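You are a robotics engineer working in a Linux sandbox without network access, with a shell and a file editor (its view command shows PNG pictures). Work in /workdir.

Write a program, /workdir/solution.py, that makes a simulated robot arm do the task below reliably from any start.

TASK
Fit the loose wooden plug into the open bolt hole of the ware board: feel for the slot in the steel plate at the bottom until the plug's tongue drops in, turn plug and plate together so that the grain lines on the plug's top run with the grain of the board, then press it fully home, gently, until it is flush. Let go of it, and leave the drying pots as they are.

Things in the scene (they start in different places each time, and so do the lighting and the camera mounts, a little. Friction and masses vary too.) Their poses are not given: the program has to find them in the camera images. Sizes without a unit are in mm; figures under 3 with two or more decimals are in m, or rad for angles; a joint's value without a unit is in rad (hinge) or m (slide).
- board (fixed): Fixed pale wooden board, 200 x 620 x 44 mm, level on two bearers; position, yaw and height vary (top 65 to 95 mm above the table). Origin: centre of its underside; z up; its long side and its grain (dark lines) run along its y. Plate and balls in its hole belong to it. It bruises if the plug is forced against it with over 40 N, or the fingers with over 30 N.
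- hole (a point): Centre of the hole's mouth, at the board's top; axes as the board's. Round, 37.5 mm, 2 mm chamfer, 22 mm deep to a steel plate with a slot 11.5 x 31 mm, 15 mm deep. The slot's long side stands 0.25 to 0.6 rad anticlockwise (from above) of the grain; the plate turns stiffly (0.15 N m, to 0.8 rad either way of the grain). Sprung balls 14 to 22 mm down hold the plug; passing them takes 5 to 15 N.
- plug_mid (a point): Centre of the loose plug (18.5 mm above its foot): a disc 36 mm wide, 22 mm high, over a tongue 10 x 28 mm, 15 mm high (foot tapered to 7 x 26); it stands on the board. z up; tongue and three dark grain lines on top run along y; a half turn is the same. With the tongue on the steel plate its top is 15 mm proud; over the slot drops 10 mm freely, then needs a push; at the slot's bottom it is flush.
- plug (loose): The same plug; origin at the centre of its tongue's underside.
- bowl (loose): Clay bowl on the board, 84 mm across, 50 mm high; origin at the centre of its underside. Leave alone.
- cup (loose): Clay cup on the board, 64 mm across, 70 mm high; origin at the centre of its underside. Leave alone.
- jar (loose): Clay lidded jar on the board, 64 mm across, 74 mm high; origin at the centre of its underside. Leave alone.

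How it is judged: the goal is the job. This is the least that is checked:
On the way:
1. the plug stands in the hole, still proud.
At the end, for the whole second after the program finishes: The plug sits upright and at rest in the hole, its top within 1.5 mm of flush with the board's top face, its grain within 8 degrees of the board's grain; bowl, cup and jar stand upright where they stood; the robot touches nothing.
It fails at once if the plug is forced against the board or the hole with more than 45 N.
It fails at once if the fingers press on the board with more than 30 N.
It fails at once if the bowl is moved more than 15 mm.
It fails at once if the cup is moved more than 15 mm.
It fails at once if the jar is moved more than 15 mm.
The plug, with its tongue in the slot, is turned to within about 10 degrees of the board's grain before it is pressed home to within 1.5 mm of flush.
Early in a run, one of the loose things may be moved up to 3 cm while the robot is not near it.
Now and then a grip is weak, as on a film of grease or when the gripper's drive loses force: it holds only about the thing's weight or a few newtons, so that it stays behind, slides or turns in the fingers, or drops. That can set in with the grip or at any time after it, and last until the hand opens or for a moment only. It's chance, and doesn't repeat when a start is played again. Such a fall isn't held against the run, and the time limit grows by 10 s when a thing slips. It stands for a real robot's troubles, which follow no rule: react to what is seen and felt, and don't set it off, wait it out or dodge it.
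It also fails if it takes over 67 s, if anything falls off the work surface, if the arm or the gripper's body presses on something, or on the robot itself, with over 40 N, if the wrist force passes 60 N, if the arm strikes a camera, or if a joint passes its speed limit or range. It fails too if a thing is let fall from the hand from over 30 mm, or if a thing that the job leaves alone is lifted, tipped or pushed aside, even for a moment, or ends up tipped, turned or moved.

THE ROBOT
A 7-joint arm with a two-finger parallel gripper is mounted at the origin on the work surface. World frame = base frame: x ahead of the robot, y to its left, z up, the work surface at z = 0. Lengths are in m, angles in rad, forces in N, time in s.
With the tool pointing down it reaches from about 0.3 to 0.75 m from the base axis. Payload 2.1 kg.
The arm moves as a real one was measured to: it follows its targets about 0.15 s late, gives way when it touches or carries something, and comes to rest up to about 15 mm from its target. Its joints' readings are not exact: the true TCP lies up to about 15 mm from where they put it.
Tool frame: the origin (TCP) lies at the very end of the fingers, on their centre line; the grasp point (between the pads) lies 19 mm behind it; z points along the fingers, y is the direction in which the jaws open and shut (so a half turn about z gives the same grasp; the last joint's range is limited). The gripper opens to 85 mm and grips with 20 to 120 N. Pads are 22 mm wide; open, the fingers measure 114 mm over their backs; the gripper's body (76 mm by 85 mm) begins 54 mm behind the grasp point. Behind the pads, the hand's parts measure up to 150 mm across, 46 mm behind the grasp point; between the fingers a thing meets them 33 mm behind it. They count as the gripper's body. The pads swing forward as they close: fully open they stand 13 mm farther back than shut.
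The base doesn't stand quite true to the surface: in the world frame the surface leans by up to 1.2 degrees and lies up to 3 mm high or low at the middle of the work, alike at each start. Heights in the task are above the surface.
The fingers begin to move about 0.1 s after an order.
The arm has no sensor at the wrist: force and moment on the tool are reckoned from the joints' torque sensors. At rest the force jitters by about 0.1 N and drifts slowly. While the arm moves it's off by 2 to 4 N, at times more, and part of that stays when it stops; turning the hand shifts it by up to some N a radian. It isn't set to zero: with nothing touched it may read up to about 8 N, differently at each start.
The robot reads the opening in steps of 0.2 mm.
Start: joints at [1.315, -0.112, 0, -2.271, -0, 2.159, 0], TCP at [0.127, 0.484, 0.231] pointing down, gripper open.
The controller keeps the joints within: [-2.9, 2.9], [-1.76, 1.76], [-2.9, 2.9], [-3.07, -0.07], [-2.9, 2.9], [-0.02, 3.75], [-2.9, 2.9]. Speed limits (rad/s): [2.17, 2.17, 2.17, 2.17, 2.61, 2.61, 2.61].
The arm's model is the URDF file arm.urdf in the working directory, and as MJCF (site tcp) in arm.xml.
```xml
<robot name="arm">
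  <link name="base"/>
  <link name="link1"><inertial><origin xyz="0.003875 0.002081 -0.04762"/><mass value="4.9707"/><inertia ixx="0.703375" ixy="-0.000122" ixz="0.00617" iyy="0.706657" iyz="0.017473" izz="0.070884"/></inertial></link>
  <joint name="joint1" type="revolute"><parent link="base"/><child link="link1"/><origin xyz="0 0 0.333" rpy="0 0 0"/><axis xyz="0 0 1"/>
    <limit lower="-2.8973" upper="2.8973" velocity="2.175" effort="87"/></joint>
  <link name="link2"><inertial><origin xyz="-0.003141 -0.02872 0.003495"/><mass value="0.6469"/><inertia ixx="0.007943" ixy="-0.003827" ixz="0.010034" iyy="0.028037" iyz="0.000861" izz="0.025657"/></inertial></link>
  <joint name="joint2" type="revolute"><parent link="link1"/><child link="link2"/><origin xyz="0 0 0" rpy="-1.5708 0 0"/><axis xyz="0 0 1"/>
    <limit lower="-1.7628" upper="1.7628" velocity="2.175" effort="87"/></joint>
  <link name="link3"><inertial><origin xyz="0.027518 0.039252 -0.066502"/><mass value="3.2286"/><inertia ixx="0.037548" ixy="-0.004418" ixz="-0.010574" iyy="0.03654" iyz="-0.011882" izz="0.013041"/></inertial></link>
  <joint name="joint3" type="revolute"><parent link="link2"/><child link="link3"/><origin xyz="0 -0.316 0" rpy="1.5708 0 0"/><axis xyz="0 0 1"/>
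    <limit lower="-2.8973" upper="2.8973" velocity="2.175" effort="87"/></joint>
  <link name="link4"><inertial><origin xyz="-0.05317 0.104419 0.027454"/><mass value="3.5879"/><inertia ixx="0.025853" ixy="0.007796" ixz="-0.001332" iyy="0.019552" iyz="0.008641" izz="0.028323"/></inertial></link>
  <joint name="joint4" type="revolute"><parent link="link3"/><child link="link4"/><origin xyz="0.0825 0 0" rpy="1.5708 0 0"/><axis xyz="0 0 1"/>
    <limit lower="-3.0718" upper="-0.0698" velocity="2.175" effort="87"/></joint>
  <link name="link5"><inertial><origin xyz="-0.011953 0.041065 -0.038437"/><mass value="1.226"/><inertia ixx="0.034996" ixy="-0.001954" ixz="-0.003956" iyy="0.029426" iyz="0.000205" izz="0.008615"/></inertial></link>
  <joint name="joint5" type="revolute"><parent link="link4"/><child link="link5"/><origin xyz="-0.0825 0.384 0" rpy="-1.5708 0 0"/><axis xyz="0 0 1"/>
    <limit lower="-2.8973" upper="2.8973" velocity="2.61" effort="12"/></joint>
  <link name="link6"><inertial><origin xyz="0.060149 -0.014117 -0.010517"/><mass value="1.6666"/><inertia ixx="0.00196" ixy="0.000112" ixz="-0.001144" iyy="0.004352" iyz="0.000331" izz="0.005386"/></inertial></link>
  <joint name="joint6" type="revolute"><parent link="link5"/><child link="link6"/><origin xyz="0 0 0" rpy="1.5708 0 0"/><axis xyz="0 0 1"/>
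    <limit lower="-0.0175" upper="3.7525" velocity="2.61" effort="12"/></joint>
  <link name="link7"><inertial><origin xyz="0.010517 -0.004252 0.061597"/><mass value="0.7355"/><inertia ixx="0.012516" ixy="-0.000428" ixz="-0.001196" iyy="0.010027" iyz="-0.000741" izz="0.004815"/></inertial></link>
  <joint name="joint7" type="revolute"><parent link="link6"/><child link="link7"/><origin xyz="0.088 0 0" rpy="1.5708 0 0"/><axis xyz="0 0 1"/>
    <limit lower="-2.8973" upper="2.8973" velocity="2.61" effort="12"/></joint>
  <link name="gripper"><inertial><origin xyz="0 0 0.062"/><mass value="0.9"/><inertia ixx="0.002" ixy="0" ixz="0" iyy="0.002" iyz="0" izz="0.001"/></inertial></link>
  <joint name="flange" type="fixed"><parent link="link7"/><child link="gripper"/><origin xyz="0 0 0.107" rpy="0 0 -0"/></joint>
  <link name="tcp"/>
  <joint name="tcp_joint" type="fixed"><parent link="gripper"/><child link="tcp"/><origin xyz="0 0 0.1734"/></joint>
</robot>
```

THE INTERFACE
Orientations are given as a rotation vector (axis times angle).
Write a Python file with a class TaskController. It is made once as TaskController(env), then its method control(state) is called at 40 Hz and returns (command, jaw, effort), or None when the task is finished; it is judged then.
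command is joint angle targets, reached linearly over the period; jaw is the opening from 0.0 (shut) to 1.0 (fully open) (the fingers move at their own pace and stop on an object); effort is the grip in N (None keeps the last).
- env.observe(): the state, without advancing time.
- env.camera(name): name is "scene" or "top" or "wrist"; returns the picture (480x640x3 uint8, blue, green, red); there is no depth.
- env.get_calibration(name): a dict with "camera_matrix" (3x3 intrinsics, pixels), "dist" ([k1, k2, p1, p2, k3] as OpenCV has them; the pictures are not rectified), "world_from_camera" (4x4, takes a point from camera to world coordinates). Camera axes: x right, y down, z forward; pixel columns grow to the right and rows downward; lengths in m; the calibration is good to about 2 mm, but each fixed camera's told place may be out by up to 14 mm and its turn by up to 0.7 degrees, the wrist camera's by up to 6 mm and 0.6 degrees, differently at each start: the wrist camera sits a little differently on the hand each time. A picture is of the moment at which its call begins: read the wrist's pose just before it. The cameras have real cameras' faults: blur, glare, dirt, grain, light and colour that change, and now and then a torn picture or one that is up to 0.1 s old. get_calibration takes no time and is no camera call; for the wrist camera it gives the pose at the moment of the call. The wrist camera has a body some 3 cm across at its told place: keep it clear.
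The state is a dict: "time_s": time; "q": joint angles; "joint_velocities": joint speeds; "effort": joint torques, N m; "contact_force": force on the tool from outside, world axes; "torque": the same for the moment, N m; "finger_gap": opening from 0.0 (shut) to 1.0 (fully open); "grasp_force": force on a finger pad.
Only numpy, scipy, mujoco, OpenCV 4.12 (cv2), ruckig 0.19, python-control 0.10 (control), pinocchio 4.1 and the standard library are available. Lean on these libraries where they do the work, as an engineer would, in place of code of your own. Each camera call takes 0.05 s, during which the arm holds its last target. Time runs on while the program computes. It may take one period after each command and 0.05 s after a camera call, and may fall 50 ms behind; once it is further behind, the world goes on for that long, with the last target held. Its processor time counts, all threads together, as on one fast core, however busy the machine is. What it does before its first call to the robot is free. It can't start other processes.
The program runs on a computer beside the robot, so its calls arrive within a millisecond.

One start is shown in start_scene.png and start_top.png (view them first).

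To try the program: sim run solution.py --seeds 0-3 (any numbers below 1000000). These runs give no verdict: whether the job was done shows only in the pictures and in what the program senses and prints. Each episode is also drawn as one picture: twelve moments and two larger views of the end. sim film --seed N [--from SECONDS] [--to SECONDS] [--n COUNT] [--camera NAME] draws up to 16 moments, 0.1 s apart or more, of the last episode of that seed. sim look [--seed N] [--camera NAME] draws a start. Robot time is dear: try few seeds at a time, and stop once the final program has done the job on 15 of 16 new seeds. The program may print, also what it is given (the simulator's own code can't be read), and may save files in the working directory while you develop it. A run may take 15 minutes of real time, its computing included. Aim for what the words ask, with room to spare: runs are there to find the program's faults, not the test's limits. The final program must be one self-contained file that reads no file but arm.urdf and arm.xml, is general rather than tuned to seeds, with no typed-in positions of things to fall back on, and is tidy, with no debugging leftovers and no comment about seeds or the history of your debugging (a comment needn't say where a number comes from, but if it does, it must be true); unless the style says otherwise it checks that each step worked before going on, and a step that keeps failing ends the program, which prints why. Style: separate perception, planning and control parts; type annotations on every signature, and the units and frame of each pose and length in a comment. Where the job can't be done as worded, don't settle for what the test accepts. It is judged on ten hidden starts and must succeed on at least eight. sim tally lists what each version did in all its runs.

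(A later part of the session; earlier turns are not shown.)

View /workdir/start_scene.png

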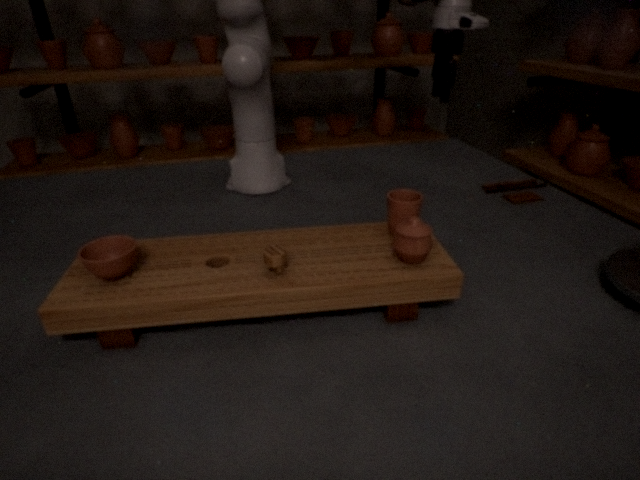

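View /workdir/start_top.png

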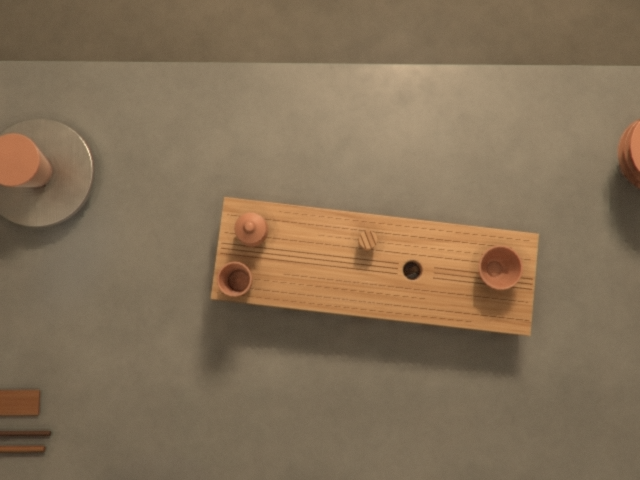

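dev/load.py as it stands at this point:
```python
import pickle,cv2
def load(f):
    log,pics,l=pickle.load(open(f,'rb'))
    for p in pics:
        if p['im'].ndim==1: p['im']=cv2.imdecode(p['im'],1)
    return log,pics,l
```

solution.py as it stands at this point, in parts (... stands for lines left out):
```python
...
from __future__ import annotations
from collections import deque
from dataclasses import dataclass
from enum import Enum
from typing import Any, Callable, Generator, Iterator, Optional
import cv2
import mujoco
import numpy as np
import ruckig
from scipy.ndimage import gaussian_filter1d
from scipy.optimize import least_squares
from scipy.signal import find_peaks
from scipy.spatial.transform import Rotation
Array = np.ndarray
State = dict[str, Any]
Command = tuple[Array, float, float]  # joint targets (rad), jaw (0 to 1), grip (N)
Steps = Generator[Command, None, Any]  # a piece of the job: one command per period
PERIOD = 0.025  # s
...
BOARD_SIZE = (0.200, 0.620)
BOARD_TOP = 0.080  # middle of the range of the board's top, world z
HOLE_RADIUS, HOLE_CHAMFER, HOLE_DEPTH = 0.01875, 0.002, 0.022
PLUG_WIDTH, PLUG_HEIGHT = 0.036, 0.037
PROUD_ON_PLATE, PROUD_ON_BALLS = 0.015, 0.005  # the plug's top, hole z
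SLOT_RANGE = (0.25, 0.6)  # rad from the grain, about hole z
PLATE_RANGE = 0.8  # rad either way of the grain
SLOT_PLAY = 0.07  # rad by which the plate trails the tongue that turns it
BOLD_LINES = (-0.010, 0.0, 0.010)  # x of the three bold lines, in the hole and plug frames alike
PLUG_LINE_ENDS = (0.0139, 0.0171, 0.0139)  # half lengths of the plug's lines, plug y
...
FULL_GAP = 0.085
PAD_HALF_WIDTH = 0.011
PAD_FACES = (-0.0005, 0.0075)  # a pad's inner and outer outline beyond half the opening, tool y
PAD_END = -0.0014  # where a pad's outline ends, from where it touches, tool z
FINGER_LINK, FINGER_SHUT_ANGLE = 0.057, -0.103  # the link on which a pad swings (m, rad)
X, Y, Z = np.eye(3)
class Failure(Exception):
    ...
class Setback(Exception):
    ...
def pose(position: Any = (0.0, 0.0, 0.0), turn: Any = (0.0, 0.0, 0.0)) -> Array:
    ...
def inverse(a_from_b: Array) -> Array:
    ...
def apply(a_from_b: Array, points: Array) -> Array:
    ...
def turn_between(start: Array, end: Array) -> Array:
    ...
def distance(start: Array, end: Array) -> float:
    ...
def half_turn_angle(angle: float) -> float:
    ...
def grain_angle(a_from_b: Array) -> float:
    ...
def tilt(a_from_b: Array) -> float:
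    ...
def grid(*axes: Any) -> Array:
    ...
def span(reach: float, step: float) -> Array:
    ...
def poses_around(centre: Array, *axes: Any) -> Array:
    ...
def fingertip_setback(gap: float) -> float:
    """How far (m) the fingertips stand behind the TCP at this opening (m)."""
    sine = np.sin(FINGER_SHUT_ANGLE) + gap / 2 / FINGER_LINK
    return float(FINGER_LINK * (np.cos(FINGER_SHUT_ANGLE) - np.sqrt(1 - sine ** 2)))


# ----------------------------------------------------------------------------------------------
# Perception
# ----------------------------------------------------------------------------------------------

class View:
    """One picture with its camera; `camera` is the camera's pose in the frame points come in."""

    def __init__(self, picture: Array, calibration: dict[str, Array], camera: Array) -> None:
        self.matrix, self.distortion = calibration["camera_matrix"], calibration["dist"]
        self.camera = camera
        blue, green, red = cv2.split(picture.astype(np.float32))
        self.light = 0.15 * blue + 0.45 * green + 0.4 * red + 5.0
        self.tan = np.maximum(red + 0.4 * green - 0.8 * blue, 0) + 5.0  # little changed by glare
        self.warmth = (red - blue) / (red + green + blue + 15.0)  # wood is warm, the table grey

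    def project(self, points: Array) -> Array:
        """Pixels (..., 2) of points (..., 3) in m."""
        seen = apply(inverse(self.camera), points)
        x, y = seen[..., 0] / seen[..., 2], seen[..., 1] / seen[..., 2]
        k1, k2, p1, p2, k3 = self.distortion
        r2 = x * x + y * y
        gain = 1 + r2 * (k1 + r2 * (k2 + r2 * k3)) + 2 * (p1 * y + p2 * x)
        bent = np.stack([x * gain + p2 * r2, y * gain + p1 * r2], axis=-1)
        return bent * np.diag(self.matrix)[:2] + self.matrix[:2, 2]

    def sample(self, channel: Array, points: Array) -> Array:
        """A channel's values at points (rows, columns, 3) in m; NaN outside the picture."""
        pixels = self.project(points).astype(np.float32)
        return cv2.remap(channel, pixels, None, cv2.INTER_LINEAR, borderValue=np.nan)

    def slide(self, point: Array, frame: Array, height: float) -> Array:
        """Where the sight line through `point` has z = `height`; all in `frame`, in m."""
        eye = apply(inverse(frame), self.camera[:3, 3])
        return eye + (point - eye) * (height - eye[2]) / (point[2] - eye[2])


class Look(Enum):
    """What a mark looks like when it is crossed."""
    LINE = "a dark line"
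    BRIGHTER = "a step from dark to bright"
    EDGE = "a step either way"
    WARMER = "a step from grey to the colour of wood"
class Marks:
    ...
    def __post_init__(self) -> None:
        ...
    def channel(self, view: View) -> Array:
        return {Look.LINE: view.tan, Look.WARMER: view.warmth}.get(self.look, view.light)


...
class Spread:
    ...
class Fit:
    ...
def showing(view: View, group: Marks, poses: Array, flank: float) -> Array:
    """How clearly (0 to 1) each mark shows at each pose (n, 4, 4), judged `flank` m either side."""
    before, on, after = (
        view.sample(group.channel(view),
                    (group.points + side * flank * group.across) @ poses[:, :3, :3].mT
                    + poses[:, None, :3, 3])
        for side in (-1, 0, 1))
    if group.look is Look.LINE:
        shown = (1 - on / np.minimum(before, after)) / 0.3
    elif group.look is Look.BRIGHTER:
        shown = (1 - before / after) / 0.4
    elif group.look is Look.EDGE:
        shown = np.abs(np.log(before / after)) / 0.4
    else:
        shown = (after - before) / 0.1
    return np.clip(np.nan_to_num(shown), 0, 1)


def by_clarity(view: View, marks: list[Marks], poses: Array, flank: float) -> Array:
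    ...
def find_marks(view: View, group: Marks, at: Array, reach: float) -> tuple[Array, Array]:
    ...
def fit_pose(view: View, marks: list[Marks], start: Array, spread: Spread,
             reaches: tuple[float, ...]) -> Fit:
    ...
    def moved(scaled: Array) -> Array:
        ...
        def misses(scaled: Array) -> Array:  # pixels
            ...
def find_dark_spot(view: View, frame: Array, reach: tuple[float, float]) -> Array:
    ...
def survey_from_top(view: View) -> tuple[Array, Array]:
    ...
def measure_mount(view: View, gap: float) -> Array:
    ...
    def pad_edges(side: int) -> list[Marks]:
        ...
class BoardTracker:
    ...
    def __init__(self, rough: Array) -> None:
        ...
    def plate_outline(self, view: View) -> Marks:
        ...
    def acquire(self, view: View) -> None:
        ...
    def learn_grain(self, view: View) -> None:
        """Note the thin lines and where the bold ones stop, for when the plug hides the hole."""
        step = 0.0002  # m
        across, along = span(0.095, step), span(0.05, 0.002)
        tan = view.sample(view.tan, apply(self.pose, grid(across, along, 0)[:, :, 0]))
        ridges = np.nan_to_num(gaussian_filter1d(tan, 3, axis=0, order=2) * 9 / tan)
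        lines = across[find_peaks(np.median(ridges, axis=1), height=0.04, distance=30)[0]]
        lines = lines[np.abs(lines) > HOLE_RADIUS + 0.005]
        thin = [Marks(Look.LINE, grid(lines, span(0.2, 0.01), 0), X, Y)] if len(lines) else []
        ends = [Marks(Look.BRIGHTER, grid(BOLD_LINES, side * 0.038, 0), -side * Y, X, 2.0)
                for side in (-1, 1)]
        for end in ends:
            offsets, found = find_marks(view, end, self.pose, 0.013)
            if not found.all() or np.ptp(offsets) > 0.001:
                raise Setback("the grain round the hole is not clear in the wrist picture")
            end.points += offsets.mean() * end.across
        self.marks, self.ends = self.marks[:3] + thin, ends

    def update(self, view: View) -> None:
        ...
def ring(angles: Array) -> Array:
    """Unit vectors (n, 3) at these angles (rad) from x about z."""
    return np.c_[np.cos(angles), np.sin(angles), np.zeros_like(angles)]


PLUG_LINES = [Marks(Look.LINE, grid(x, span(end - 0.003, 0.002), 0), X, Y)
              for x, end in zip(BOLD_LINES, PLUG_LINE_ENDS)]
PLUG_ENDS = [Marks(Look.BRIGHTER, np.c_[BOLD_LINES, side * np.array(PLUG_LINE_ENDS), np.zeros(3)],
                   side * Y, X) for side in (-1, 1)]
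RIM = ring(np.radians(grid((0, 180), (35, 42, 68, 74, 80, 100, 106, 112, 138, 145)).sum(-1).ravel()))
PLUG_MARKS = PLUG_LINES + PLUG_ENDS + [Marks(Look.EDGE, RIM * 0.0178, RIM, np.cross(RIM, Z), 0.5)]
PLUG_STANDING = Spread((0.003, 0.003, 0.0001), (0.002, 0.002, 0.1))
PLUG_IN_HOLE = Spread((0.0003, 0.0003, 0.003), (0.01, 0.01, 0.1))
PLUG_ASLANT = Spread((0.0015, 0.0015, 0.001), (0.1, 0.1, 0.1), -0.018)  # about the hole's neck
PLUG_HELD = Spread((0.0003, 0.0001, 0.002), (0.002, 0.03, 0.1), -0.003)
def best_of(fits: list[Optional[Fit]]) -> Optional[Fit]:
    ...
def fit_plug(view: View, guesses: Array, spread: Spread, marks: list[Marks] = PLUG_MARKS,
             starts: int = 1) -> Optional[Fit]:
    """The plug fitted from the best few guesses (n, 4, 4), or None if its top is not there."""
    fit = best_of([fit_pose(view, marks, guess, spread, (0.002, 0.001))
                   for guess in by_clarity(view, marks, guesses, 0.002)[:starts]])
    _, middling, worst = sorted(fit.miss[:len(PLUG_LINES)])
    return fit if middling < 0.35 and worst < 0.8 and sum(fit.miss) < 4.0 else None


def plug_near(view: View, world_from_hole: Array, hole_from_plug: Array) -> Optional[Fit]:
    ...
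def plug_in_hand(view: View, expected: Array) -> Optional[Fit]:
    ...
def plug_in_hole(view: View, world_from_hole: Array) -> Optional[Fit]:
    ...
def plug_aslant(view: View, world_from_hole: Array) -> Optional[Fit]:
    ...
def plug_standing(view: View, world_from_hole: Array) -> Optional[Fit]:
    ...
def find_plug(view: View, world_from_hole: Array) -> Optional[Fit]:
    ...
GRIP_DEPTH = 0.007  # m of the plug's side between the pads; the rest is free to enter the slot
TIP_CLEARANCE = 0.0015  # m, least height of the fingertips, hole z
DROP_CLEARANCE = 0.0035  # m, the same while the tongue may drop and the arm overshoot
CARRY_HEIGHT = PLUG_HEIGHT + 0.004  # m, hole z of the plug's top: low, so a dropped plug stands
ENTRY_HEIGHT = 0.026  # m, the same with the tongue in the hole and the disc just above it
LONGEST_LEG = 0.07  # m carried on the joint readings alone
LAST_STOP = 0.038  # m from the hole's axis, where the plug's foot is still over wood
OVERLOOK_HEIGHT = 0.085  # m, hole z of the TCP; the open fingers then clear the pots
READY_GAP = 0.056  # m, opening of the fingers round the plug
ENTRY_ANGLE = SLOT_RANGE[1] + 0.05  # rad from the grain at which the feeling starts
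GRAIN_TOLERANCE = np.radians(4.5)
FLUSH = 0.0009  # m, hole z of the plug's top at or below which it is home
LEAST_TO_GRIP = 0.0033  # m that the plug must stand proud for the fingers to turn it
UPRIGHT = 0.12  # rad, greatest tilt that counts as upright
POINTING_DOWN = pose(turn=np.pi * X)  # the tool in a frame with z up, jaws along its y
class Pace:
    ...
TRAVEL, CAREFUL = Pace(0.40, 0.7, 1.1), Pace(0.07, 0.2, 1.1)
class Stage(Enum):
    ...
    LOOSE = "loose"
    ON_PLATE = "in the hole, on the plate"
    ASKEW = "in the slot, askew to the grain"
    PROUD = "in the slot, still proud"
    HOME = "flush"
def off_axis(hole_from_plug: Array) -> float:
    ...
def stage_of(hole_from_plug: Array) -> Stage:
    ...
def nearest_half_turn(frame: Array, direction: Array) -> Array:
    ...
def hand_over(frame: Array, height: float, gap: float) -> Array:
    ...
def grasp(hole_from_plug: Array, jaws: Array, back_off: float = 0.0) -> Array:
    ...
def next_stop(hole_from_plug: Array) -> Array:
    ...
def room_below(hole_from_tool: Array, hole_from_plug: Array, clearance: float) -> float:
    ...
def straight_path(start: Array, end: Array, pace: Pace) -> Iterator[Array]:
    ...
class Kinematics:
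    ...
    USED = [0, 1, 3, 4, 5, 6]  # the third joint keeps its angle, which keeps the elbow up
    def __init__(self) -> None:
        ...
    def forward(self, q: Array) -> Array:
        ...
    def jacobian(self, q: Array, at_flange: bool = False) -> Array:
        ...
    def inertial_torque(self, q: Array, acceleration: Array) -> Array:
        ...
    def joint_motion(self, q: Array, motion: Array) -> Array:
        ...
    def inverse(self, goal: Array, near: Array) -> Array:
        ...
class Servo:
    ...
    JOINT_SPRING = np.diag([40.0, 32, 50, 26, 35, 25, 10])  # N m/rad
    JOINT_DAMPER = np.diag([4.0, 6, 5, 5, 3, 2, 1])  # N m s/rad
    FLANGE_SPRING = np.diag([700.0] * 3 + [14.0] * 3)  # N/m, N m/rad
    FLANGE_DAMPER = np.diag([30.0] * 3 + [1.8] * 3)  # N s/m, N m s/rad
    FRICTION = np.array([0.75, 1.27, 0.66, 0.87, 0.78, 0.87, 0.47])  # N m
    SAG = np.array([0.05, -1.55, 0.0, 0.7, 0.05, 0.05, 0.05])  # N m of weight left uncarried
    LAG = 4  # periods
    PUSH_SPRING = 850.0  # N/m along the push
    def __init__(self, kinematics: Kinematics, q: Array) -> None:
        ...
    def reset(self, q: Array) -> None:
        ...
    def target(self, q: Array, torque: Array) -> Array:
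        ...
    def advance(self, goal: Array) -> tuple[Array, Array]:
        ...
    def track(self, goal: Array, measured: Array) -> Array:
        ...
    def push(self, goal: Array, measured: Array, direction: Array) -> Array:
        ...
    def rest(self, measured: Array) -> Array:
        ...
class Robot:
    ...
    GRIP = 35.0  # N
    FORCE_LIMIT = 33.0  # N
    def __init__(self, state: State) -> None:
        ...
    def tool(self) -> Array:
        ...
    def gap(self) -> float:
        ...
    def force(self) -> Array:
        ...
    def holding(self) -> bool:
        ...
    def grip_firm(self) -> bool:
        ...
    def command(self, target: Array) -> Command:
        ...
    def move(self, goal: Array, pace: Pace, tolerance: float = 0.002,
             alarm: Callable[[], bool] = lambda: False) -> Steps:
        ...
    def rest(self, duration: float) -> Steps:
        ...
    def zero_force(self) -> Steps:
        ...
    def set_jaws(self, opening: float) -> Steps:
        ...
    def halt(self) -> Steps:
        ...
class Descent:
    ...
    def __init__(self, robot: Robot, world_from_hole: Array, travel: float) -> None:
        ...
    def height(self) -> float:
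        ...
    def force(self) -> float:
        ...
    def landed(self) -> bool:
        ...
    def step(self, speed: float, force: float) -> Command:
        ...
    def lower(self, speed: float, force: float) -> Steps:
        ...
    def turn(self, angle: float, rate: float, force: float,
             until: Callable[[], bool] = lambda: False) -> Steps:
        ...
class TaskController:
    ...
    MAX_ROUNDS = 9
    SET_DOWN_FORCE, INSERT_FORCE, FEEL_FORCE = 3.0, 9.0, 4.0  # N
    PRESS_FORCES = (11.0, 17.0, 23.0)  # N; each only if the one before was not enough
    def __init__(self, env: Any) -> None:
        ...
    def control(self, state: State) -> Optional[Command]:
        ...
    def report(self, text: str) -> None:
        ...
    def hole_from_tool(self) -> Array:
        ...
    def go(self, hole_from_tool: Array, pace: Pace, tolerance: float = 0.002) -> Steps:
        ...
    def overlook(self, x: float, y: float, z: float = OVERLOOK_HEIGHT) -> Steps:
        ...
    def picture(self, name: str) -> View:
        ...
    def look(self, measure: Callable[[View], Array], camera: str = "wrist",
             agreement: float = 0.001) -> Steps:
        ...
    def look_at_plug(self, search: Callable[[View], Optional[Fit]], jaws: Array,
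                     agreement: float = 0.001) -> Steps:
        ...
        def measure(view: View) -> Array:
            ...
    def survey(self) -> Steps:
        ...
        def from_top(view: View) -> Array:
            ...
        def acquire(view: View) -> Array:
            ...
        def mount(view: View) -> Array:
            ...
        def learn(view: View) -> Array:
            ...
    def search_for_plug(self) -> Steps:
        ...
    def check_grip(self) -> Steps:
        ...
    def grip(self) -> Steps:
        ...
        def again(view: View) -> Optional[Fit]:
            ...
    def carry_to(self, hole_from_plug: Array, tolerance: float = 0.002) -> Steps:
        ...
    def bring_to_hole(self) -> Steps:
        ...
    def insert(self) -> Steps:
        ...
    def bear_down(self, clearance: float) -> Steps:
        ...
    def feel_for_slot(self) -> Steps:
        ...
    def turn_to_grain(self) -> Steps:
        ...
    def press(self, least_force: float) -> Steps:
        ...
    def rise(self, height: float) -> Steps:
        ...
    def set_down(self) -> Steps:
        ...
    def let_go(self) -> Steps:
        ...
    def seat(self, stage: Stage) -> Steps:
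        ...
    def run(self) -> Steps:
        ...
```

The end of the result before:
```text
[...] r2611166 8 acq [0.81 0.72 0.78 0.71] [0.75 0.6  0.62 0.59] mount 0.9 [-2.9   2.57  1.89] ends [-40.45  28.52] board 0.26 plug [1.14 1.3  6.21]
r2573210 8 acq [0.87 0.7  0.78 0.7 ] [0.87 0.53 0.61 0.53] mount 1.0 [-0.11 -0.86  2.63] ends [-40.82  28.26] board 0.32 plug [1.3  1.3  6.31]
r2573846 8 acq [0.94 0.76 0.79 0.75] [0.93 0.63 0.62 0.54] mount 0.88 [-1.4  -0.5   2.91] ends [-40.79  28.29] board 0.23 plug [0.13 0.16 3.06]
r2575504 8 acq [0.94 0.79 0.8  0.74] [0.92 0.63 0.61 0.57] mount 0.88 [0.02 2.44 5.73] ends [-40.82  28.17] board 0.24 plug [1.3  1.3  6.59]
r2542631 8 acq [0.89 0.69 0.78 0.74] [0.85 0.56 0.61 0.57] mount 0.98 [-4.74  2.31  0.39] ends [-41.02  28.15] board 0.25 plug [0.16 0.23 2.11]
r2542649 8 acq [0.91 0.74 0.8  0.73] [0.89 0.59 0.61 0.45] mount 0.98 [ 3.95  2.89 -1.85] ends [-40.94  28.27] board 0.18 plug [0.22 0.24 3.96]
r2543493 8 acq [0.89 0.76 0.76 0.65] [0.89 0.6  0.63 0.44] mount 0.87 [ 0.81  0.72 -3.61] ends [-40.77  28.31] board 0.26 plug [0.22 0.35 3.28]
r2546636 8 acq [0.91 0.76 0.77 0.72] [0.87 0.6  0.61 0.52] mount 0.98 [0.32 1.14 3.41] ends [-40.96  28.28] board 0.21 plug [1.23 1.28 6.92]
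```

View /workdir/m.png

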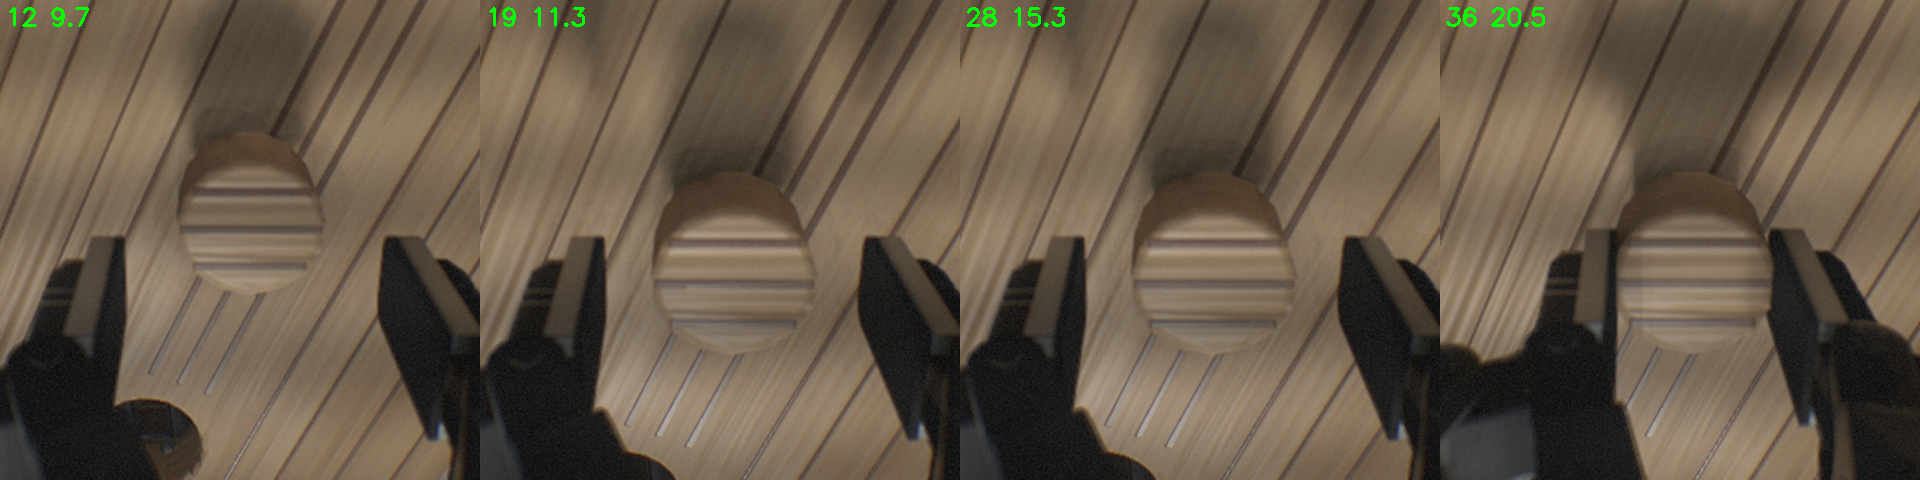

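```bash
cd /workdir; python - <<'E'
s=open('solution.py').read()
def rep(a,b):
    global s
    assert s.count(a)==1,a
    s=s.replace(a,b)
rep('''    BRIGHTER = "a step''','''    LINE_END = "a step from a dark line to bare wood"
    BRIGHTER = "a step''')
rep("        return {Look.LINE: view.tan, Look.WARMER: view.warmth}.get(self.look, view.light)","""        if self.look in (Look.LINE, Look.LINE_END):
            return view.tan
        return view.warmth if self.look is Look.WARMER else view.light""")
rep("    elif group.look is Look.BRIGHTER:","    elif group.look in (Look.BRIGHTER, Look.LINE_END):")
rep("ends = [Marks(Look.BRIGHTER,","ends = [Marks(Look.LINE_END,")
rep("PLUG_ENDS = [Marks(Look.BRIGHTER,","PLUG_ENDS = [Marks(Look.LINE_END,")
rep(" and sum(fit.miss) < 4.0 else"," else")
open('solution.py','w').write(s)
E
cat > dev/ends.py <<'E'
import sys,glob; sys.path.insert(0,'.');sys.path.insert(0,'dev')
from solution import *
from load import load
np.set_printoptions(precision=2,suppress=True,linewidth=200)
K=Kinematics();A=[];Rm=[]
for f in sys.argv[1:]:
    log,pics,_=load(f);V=lambda p:View(p['im'],p['cal'],K.forward(p['st']['q'])@p['X']);o=[]
    B=BoardTracker(pics[8]['board']);B.acquire(V(pics[8]));B.learn_grain(V(pics[8]));H=None
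    for i in range(10,len(pics)):
        p=pics[i]
        if p['st']['finger_gap']<.5: break
        if i%2==0: continue
        v=V(p);B.update(v);F=plug_standing(v,B.pose)
        if not F: o.append('none');continue
        e=[np.where(k,a,np.nan) for a,k in (find_marks(v,g,F.pose,.001) for g in PLUG_ENDS)];A.append((e[0]+e[1])/2*1e3)
        a,k=find_marks(v,PLUG_MARKS[-1],F.pose,.001);a=np.where(k,a,np.nan);Rm.append((a[:10]+a[10:])/2*1e3)
        h=inverse(B.pose)@F.pose;o.append(f'{h[:2,3]*1e3}{"" if B.hole_placed else "?"} {np.array(F.miss[3:])}')
    print(f[5:13],np.array([e.points[0,1]*1e3 for e in B.ends]),*o[:4])
print(np.nanpercentile(A,[25,50,75],axis=0));print(np.nanpercentile(Rm,[25,50,75],axis=0))
E
OMP_NUM_THREADS=1 python dev/ends.py data/r26*.pkl data/r257*.pkl data/r254*.pkl data/r252*.pkl
```

```text
r2605421 [-41.2   28.12] [ 0.96 98.95] [0.58 0.27 0.92] [ 1.07 99.  ] [0.76 0.28 0.88] [ 0.9  99.06] [0.99 0.49 0.82]
r2605424 [-40.97  28.37] [-31.85 154.71] [0.12 0.18 0.91] [-32.37 159.12]? [0.61 0.82 0.72] [-32.11 159.83]? [0.73 0.78 1.06]
r2606273 [-41.23  28.25] [ 19.48 153.76] [0.66 0.25 1.09] [ 19.48 154.3 ]? [0.36 0.59 1.07] [ 19.39 154.41]? [0.81 0.41 1.27] [ 19.31 153.9 ]? [0.49 1.06 1.27]
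r2607137 [-40.54  28.62] [-13.57 106.4 ] [0.5  0.39 0.69] [-13.78 109.95]? [0.57 0.69 0.88] [-13.66 111.  ]? [1.19 0.57 0.85] [-12.39 112.12]? [1.3  0.87 1.21]
r2610746 [-41.13  28.38] [-38.25 156.31] [0.65 1.03 1.03] [-38.48 160.91]? [0.21 0.53 1.01] [-38.46 161.38]? [0.07 0.76 1.09]
r2611166 [-40.67  28.55] [ 12.46 127.78] [0.22 0.58 0.86] [ 12.52 127.93] [0.59 0.68 0.9 ] [ 12.5  127.88] [0.75 0.68 0.98]
r2573210 [-40.99  28.32] [-18.1  150.84] [0.21 0.55 0.85] [-18.37 150.83] [0.35 0.54 0.87] [-18.21 150.91] [0.25 0.9  0.83]
r2573846 [-40.97  28.33] [ 33.01 116.9 ] [0.52 0.94 1.08] [ 33.04 116.96] [0.36 0.83 0.88] [ 32.94 116.72] [0.46 1.15 1.05]
r2575504 [-41.    28.22] [ 43.73 133.85] [0.23 0.31 0.89] [ 43.7  133.62] [0.24 0.22 1.06] [ 43.7  133.52] [0.32 0.48 1.16]
r2542631 [-41.14  28.16] [  8.86 140.33] [0.2  0.4  0.94] [  9.08 140.57] [0.55 0.45 0.89] [  8.94 141.31]? [0.45 0.17 0.89]
r2542649 [-41.12  28.29] [-40.08 116.52] [0.55 0.2  0.99] [-40.26 116.59] [0.84 0.89 1.12] [-38.9  117.53]? [1.3  0.89 1.07]
r2543493 [-40.95  28.32] [  9.47 116.19] [0.55 0.6  0.9 ] [  9.36 118.6 ]? [0.5  1.13 0.5 ] [  9.76 119.8 ]? [1.3  0.56 1.  ]
r2546636 [-41.08  28.32] [-36.45 119.69] [0.36 0.25 1.21] [-36.7  120.03] [0.43 0.22 0.95] [-36.95 121.  ]? [0.46 0.82 0.85]
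r2522043 [-41.    28.25] [-17.15 119.09] [0.4  0.25 0.86] [-17.45 119.  ] [0.49 0.88 1.07] [-17.58 118.99] [0.85 0.54 1.  ]
r2527907 [-41.28  28.1 ] [ 28.23 153.65] [0.38 0.14 0.87] [ 28.28 153.79] [0.74 0.94 0.78] [ 28.13 153.85] [0.93 0.85 0.72]
[[-0.02  0.15  0.04]
 [ 0.03  0.24  0.12]
 [ 0.07  0.31  0.2 ]]
[[-0.03 -0.27 -0.13 -0.16 -0.26 -0.07 -0.11 -0.25 -0.53 -0.3 ]
 [ 0.09  0.02  0.01  0.04  0.01  0.07  0.04  0.01 -0.42 -0.04]
 [ 0.2   0.22  0.17  0.35  0.09  0.34  0.21  0.41 -0.27  0.22]]
```

```bash
cd /workdir && wc -l solution.py && sed -n 1,420p solution.py
```

```bash
cd /workdir && sed -n 420,800p solution.py
```

```bash
cd /workdir && sed -n '800,$p' solution.py
```

```text
1247 solution.py
"""Fit the wooden plug into the ware board's bolt hole, turn it to the grain and press it flush.

Units are m, rad, N and s unless a comment says otherwise. A pose is a 4x4 matrix, and
`a_from_b` takes a point from frame b to frame a. The frames:

world  the arm's base frame, as the joint readings give it
tool   origin at the TCP, z along the fingers, y the way the jaws move
hole   origin at the centre of the hole's mouth, z out of the board, y along its grain
plug   origin at the centre of the plug's TOP face, z out of it, y along its lines and tongue

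The joint readings are too coarse for this fit, so the wrist camera measures fingertips, board
and plug against each other before each step, and the readings only carry the short move after.
"""
from __future__ import annotations

from collections import deque
from dataclasses import dataclass
from enum import Enum
from typing import Any, Callable, Generator, Iterator, Optional

import cv2
import mujoco
import numpy as np
import ruckig
from scipy.ndimage import gaussian_filter1d
from scipy.optimize import least_squares
from scipy.signal import find_peaks
from scipy.spatial.transform import Rotation

Array = np.ndarray
State = dict[str, Any]
Command = tuple[Array, float, float]  # joint targets (rad), jaw (0 to 1), grip (N)
Steps = Generator[Command, None, Any]  # a piece of the job: one command per period

PERIOD = 0.025  # s

# The things, in m.
BOARD_SIZE = (0.200, 0.620)
BOARD_TOP = 0.080  # middle of the range of the board's top, world z
HOLE_RADIUS, HOLE_CHAMFER, HOLE_DEPTH = 0.01875, 0.002, 0.022
PLUG_WIDTH, PLUG_HEIGHT = 0.036, 0.037
PROUD_ON_PLATE, PROUD_ON_BALLS = 0.015, 0.005  # the plug's top, hole z
SLOT_RANGE = (0.25, 0.6)  # rad from the grain, about hole z
PLATE_RANGE = 0.8  # rad either way of the grain
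SLOT_PLAY = 0.07  # rad by which the plate trails the tongue that turns it
BOLD_LINES = (-0.010, 0.0, 0.010)  # x of the three bold lines, in the hole and plug frames alike
PLUG_LINE_ENDS = (0.0139, 0.0171, 0.0139)  # half lengths of the plug's lines, plug y

# The hand, in m.
FULL_GAP = 0.085
PAD_HALF_WIDTH = 0.011
PAD_FACES = (-0.0005, 0.0075)  # a pad's inner and outer outline beyond half the opening, tool y
PAD_END = -0.0014  # where a pad's outline ends, from where it touches, tool z
FINGER_LINK, FINGER_SHUT_ANGLE = 0.057, -0.103  # the link on which a pad swings (m, rad)

X, Y, Z = np.eye(3)


class Failure(Exception):
    """The job cannot go on."""


class Setback(Exception):
    """A step did not work; it is worth looking afresh and trying again."""


# ----------------------------------------------------------------------------------------------
# Geometry
# ----------------------------------------------------------------------------------------------

def pose(position: Any = (0.0, 0.0, 0.0), turn: Any = (0.0, 0.0, 0.0)) -> Array:
    """The pose with this position (m) and rotation vector (rad)."""
    result = np.eye(4)
    result[:3, :3] = cv2.Rodrigues(np.asarray(turn, float))[0]
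    result[:3, 3] = position
    return result


def inverse(a_from_b: Array) -> Array:
    return np.linalg.inv(a_from_b)


def apply(a_from_b: Array, points: Array) -> Array:
    """Points (..., 3) of frame b in frame a (m)."""
    return points @ a_from_b[:3, :3].T + a_from_b[:3, 3]


def turn_between(start: Array, end: Array) -> Array:
    """Rotation vector (rad) from one pose to another, in the frame both are given in."""
    return Rotation.from_matrix(end[:3, :3] @ start[:3, :3].T).as_rotvec()


def distance(start: Array, end: Array) -> float:
    """Distance (m) between the origins of two poses given in one frame."""
    return float(np.linalg.norm(end[:3, 3] - start[:3, 3]))


def half_turn_angle(angle: float) -> float:
    """The angle (rad) within a quarter turn of 0 that is the same up to half turns."""
    return (angle + np.pi / 2) % np.pi - np.pi / 2


def grain_angle(a_from_b: Array) -> float:
    """Angle (rad) of b's y axis from a's, about a's z, up to half turns."""
    return half_turn_angle(np.arctan2(-a_from_b[0, 1], a_from_b[1, 1]))


def tilt(a_from_b: Array) -> float:
    """Angle (rad) between the z axes of two frames."""
    return float(np.arccos(np.clip(a_from_b[2, 2], -1.0, 1.0)))


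def grid(*axes: Any) -> Array:
    """All combinations of the axes' values, in an array with one more dimension than axes."""
    return np.stack(np.meshgrid(*axes, indexing="ij"), axis=-1).astype(float)


def span(reach: float, step: float) -> Array:
    """Values from -reach to reach, `step` apart."""
    count = round(reach / step)
    return np.arange(-count, count + 1) * step


def poses_around(centre: Array, *axes: Any) -> Array:
    """Poses (n, 4, 4) moved from `centre` along (m) and about (rad) its own x, y and z."""
    moves = grid(*axes).reshape(-1, 6)
    result = np.tile(np.eye(4), (len(moves), 1, 1))
    result[:, :3, :3] = Rotation.from_rotvec(moves[:, 3:]).as_matrix()
    result[:, :3, 3] = moves[:, :3]
    return centre @ result


def fingertip_setback(gap: float) -> float:
    """How far (m) the fingertips stand behind the TCP at this opening (m)."""
    sine = np.sin(FINGER_SHUT_ANGLE) + gap / 2 / FINGER_LINK
    return float(FINGER_LINK * (np.cos(FINGER_SHUT_ANGLE) - np.sqrt(1 - sine ** 2)))


# ----------------------------------------------------------------------------------------------
# Perception
# ----------------------------------------------------------------------------------------------

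class View:
    """One picture with its camera; `camera` is the camera's pose in the frame points come in."""

    def __init__(self, picture: Array, calibration: dict[str, Array], camera: Array) -> None:
        self.matrix, self.distortion = calibration["camera_matrix"], calibration["dist"]
        self.camera = camera
        blue, green, red = cv2.split(picture.astype(np.float32))
        self.light = 0.15 * blue + 0.45 * green + 0.4 * red + 5.0
        self.tan = np.maximum(red + 0.4 * green - 0.8 * blue, 0) + 5.0  # little changed by glare
        self.warmth = (red - blue) / (red + green + blue + 15.0)  # wood is warm, the table grey

    def project(self, points: Array) -> Array:
        """Pixels (..., 2) of points (..., 3) in m."""
        seen = apply(inverse(self.camera), points)
        x, y = seen[..., 0] / seen[..., 2], seen[..., 1] / seen[..., 2]
        k1, k2, p1, p2, k3 = self.distortion
        r2 = x * x + y * y
        gain = 1 + r2 * (k1 + r2 * (k2 + r2 * k3)) + 2 * (p1 * y + p2 * x)
        bent = np.stack([x * gain + p2 * r2, y * gain + p1 * r2], axis=-1)
        return bent * np.diag(self.matrix)[:2] + self.matrix[:2, 2]

    def sample(self, channel: Array, points: Array) -> Array:
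        """A channel's values at points (rows, columns, 3) in m; NaN outside the picture."""
        pixels = self.project(points).astype(np.float32)
        return cv2.remap(channel, pixels, None, cv2.INTER_LINEAR, borderValue=np.nan)

    def slide(self, point: Array, frame: Array, height: float) -> Array:
        """Where the sight line through `point` has z = `height`; all in `frame`, in m."""
        eye = apply(inverse(frame), self.camera[:3, 3])
        return eye + (point - eye) * (height - eye[2]) / (point[2] - eye[2])


class Look(Enum):
    """What a mark looks like when it is crossed."""
    LINE = "a dark line"
    LINE_END = "a step from a dark line to bare wood"
    BRIGHTER = "a step from dark to bright"
    EDGE = "a step either way"
    WARMER = "a step from grey to the colour of wood"


@dataclass
class Marks:
    """Points (n, 3) on lines or edges of a thing, in m in the thing's frame."""
    look: Look
    points: Array
    across: Array  # unit vectors across the mark, to its brighter or warmer side
    along: Array  # unit vectors along the mark
    weight: float = 1.0

    def __post_init__(self) -> None:
        self.points = self.points.reshape(-1, 3)
        self.across = np.broadcast_to(self.across, self.points.shape)
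        self.along = np.broadcast_to(self.along, self.points.shape)

    def channel(self, view: View) -> Array:
        if self.look in (Look.LINE, Look.LINE_END):
            return view.tan
        return view.warmth if self.look is Look.WARMER else view.light


@dataclass(frozen=True)
class Spread:
    """How far a thing may be from a guess of its pose, in the thing's own frame."""
    shift: tuple[float, float, float]  # m
    turn: tuple[float, float, float]  # rad
    pivot: float = 0.0  # m, z of the point about which it turns


@dataclass
class Fit:
    pose: Array  # the thing's pose in the view's frame
    support: list[float]  # for each group of marks, the share found where the pose puts them
    miss: list[float]  # for each group, the mean distance (pixels, capped) of marks from there


def showing(view: View, group: Marks, poses: Array, flank: float) -> Array:
    """How clearly (0 to 1) each mark shows at each pose (n, 4, 4), judged `flank` m either side."""
    before, on, after = (
        view.sample(group.channel(view),
                    (group.points + side * flank * group.across) @ poses[:, :3, :3].mT
                    + poses[:, None, :3, 3])
        for side in (-1, 0, 1))
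    if group.look is Look.LINE:
        shown = (1 - on / np.minimum(before, after)) / 0.3
    elif group.look in (Look.BRIGHTER, Look.LINE_END):
        shown = (1 - before / after) / 0.4
    elif group.look is Look.EDGE:
        shown = np.abs(np.log(before / after)) / 0.4
    else:
        shown = (after - before) / 0.1
    return np.clip(np.nan_to_num(shown), 0, 1)


def by_clarity(view: View, marks: list[Marks], poses: Array, flank: float) -> Array:
    """The poses (n, 4, 4) in order, the one at which the marks show best first."""
    return poses[np.argsort(-sum(group.weight * showing(view, group, poses, flank).mean(axis=1)
                                 for group in marks))]


def find_marks(view: View, group: Marks, at: Array, reach: float) -> tuple[Array, Array]:
    """Search `reach` m either side of each mark of a thing at pose `at`.

    Returns how far (m) across each mark was found, and whether it was.
    """
    step = 0.0002  # m
    blur = 4.5 if group.look in (Look.LINE, Look.WARMER) else 2.5  # steps
    margin = round(3 * blur)
    offsets = span(reach + margin * step, step)
    profiles = np.mean([
        view.sample(group.channel(view), apply(
            at, (group.points + shift * group.along)[:, None]
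            + group.across[:, None] * offsets[:, None]))
        for shift in (-0.0005, 0.0, 0.0005)], axis=0)
    if group.look is Look.WARMER:
        response = gaussian_filter1d(profiles, blur, order=1) * blur / 0.014
    else:
        order = 2 if group.look is Look.LINE else 1
        response = (gaussian_filter1d(profiles, blur, order=order) * blur ** order
                    / profiles.mean(axis=1, keepdims=True) / 0.025)
    response = np.nan_to_num(np.abs(response) if group.look is Look.EDGE else response)
    best = response[:, margin:-margin].argmax(axis=1) + margin
    left, peak, right = (response[np.arange(len(best)), best + i] for i in (-1, 0, 1))
    found = (peak > 1) & (peak > left) & (peak > right)
    fraction = 0.5 * (left - right) / np.where(found, left - 2 * peak + right, np.inf)
    return offsets[best] + step * fraction, found


def fit_pose(view: View, marks: list[Marks], start: Array, spread: Spread,
             reaches: tuple[float, ...]) -> Fit:
    """Fit a thing's pose to its marks, searching for them once per reach (m)."""
    at_pivot, from_pivot = start @ pose(spread.pivot * Z), pose(-spread.pivot * Z)
    move, cap = np.zeros(6), 1.3  # in spreads; pixels

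    def moved(scaled: Array) -> Array:
        return at_pivot @ pose(scaled[:3] * spread.shift, scaled[3:] * spread.turn) @ from_pivot

    for reach in reaches:
        at, columns = moved(move), []
        for group in marks:
            offsets, found = find_marks(view, group, at, reach)
            seen = (group.points + group.across * offsets[:, None])[found]
            pixels = view.project(apply(at, seen))
            along = view.project(apply(at, seen + 1e-4 * group.along[found])) - pixels
            normals = along[:, ::-1] * (1, -1) / np.linalg.norm(along, axis=1, keepdims=True)
            columns.append((group.points[found], pixels, normals, np.full(len(seen), group.weight)))
        points, pixels, normals, weights = (np.concatenate(part) for part in zip(*columns))

        def misses(scaled: Array) -> Array:  # pixels
            return ((view.project(apply(moved(scaled), points)) - pixels) * normals).sum(axis=1)

        for _ in range(3):  # reweight, so that stray marks drop out
            trust = weights / np.hypot(0.7, misses(move) * 0.002 / reach)
            move = least_squares(lambda scaled: np.r_[misses(scaled) * trust, scaled], move,
                                 method="lm", ftol=1e-3).x
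    groups = np.split(np.abs(misses(move)), np.cumsum([len(column[0]) for column in columns])[:-1])
    return Fit(
        moved(move),
        [(each < cap).sum() / len(group.points) for each, group in zip(groups, marks)],
        [cap - np.maximum(cap - each, 0).sum() / len(group.points)
         for each, group in zip(groups, marks)])


def find_dark_spot(view: View, frame: Array, reach: tuple[float, float]) -> Array:
    """The centre (m, in `frame`) of the hole-sized dark spot within `reach` (m) of its origin."""
    step, border = 0.002, 15  # m, steps
    points = grid(span(reach[0] + border * step, step), span(reach[1] + border * step, step), 0)
    points = points[:, :, 0]
    light = cv2.GaussianBlur(np.nan_to_num(view.sample(view.light, apply(frame, points)), nan=1.0),
                             (0, 0), 1.0)
    wider_than_hole = cv2.getStructuringElement(cv2.MORPH_ELLIPSE, (23, 23))
    darkness = 1 - light / cv2.morphologyEx(light, cv2.MORPH_CLOSE, wider_than_hole)
    darkness = cv2.GaussianBlur(darkness, (0, 0), 4.0)[border:-border, border:-border]
    if darkness.max() < 0.2:
        raise Setback("the hole is not to be seen")
    return points[border:-border, border:-border][np.unravel_index(darkness.argmax(),
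                                                                   darkness.shape)]


def survey_from_top(view: View) -> tuple[Array, Array]:
    """Rough world_from_hole, and the board's centre (m, hole frame), from the top camera."""
    step = 0.002  # m
    points = grid(np.arange(0.2, 0.95, step), span(0.55, step), BOARD_TOP)[:, :, 0]
    warmth = np.nan_to_num(view.sample(cv2.GaussianBlur(view.warmth, (0, 0), 1.2), points))
    levels = cv2.normalize(warmth, None, 0, 255, cv2.NORM_MINMAX, cv2.CV_8U)
    wood = cv2.threshold(levels, 0, 255, cv2.THRESH_OTSU)[1]
    wood = cv2.morphologyEx(wood, cv2.MORPH_OPEN, np.ones((7, 7), np.uint8))
    outlines = cv2.findContours(wood, cv2.RETR_EXTERNAL, cv2.CHAIN_APPROX_SIMPLE)[0]
    if not outlines:
        raise Setback("the top camera shows no wood")
    columns, rows = max(outlines, key=cv2.contourArea).reshape(-1, 2).T
    centre, size, degrees = cv2.minAreaRect(points[rows, columns, :2].astype(np.float32))
    if not np.allclose(sorted(size), BOARD_SIZE, atol=0.05):
        raise Setback("the top camera shows nothing of the board's size")
    yaw = half_turn_angle(np.radians(degrees + 90 * (size[0] > size[1])))
    world_from_board = pose((*centre, BOARD_TOP), yaw * Z)
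    hole = find_dark_spot(view, world_from_board, (0.02, 0.2))
    return world_from_board @ pose(hole), -hole


def measure_mount(view: View, gap: float) -> Array:
    """tool_from_camera, corrected by the fingertips, open by `gap` m, in a view in the tool frame."""
    def pad_edges(side: int) -> list[Marks]:
        inner, outer = side * (gap / 2 + np.array(PAD_FACES))
        end = grid(-PAD_HALF_WIDTH, np.linspace(inner + side * 0.002, outer - side * 0.001, 6), 0)
        inside = grid(np.linspace(-0.007, 0.008, 8), inner, 0)
        back = grid(-PAD_HALF_WIDTH, outer, np.linspace(-0.008, -0.002, 6))
        return [Marks(Look.BRIGHTER, end, -X, Y), Marks(Look.BRIGHTER, inside, -side * Y, X),
                Marks(Look.BRIGHTER, back, side * Y, Z)]

    marks = pad_edges(1) + pad_edges(-1)
    tips = pose((PAD_END - fingertip_setback(gap)) * Z)
    rough = by_clarity(view, marks, poses_around(
        tips, span(0.014, 0.001), span(0.011, 0.001), span(0.012, 0.002), 0, 0, 0), 0.0012)[0]
    fit = fit_pose(view, marks, rough, Spread((0.004,) * 3, (0.0005, 0.0005, 0.005)),
                   (0.0015, 0.001))
    if np.mean(fit.support) < 0.75:
        raise Setback("the fingertips are not clear in the wrist picture")
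    return tips @ inverse(fit.pose) @ view.camera


class BoardTracker:
    """Keeps world_from_hole up to date from wrist pictures."""

    def __init__(self, rough: Array) -> None:
        self.pose = rough  # world_from_hole
        length = span(0.24, 0.005)  # hole y
        self.marks = [
            Marks(Look.LINE, grid(BOLD_LINES, length[np.abs(length) > 0.045], 0), X, Y),
            Marks(Look.WARMER, grid(-BOARD_SIZE[0] / 2, length, 0), X, Y),
            Marks(Look.WARMER, grid(BOARD_SIZE[0] / 2, length, 0), -X, Y)]
        self.ends: list[Marks] = []  # where the bold lines stop, either side of the hole
        self.hole_placed = False  # whether the last picture showed where along the grain it is

    def plate_outline(self, view: View) -> Marks:
        """The dark plate as it shows between the hole's near rim and the foot of its far wall."""
        outward = ring(np.linspace(0, 2 * np.pi, 60, endpoint=False))
        points, across = [], []
        for own, other in ((HOLE_CHAMFER, HOLE_DEPTH), (HOLE_DEPTH, HOLE_CHAMFER)):
            for direction in outward:
                point = HOLE_RADIUS * direction - own * Z
                if np.hypot(*view.slide(point, self.pose, -other)[:2]) < HOLE_RADIUS - 0.001:
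                    points.append(point)
                    across.append(direction)
        if not points:
            raise Setback("the camera does not look into the hole")
        return Marks(Look.BRIGHTER, np.array(points), np.array(across), np.cross(across, Z))

    def acquire(self, view: View) -> None:
        """Find the empty hole, the board's height and its lean from a rough pose."""
        spot = find_dark_spot(view, self.pose, (0.05, 0.05))
        guesses = np.concatenate([
            poses_around(self.pose @ pose(view.slide(spot, self.pose, rise - HOLE_DEPTH / 2)),
                         span(0.003, 0.0015), 0, HOLE_DEPTH / 2, 0, 0, span(0.07, 0.01))
            for rise in span(0.04, 0.004)])
        rough = by_clarity(view, self.marks[:3], guesses, 0.003)[0]
        fit = fit_pose(view, [self.plate_outline(view)] + self.marks[:3], rough,
                       Spread((0.005,) * 3, (0.02,) * 3), (0.004, 0.003, 0.0015))
        if fit.support[0] < 0.5 or min(fit.support[1:]) < 0.15:
            raise Setback("the board is not clear in the wrist picture")
        self.pose = fit.pose

    def learn_grain(self, view: View) -> None:
        """Note the thin lines and where the bold ones stop, for when the plug hides the hole."""
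        step = 0.0002  # m
        across, along = span(0.095, step), span(0.05, 0.002)
        tan = view.sample(view.tan, apply(self.pose, grid(across, along, 0)[:, :, 0]))
        ridges = np.nan_to_num(gaussian_filter1d(tan, 3, axis=0, order=2) * 9 / tan)
        lines = across[find_peaks(np.median(ridges, axis=1), height=0.04, distance=30)[0]]
        lines = lines[np.abs(lines) > HOLE_RADIUS + 0.005]
        thin = [Marks(Look.LINE, grid(lines, span(0.2, 0.01), 0), X, Y)] if len(lines) else []
        ends = [Marks(Look.LINE_END, grid(BOLD_LINES, side * 0.038, 0), -side * Y, X, 2.0)
                for side in (-1, 1)]
        for end in ends:
            offsets, found = find_marks(view, end, self.pose, 0.013)
            if not found.all() or np.ptp(offsets) > 0.001:
                raise Setback("the grain round the hole is not clear in the wrist picture")
            end.points += offsets.mean() * end.across
```

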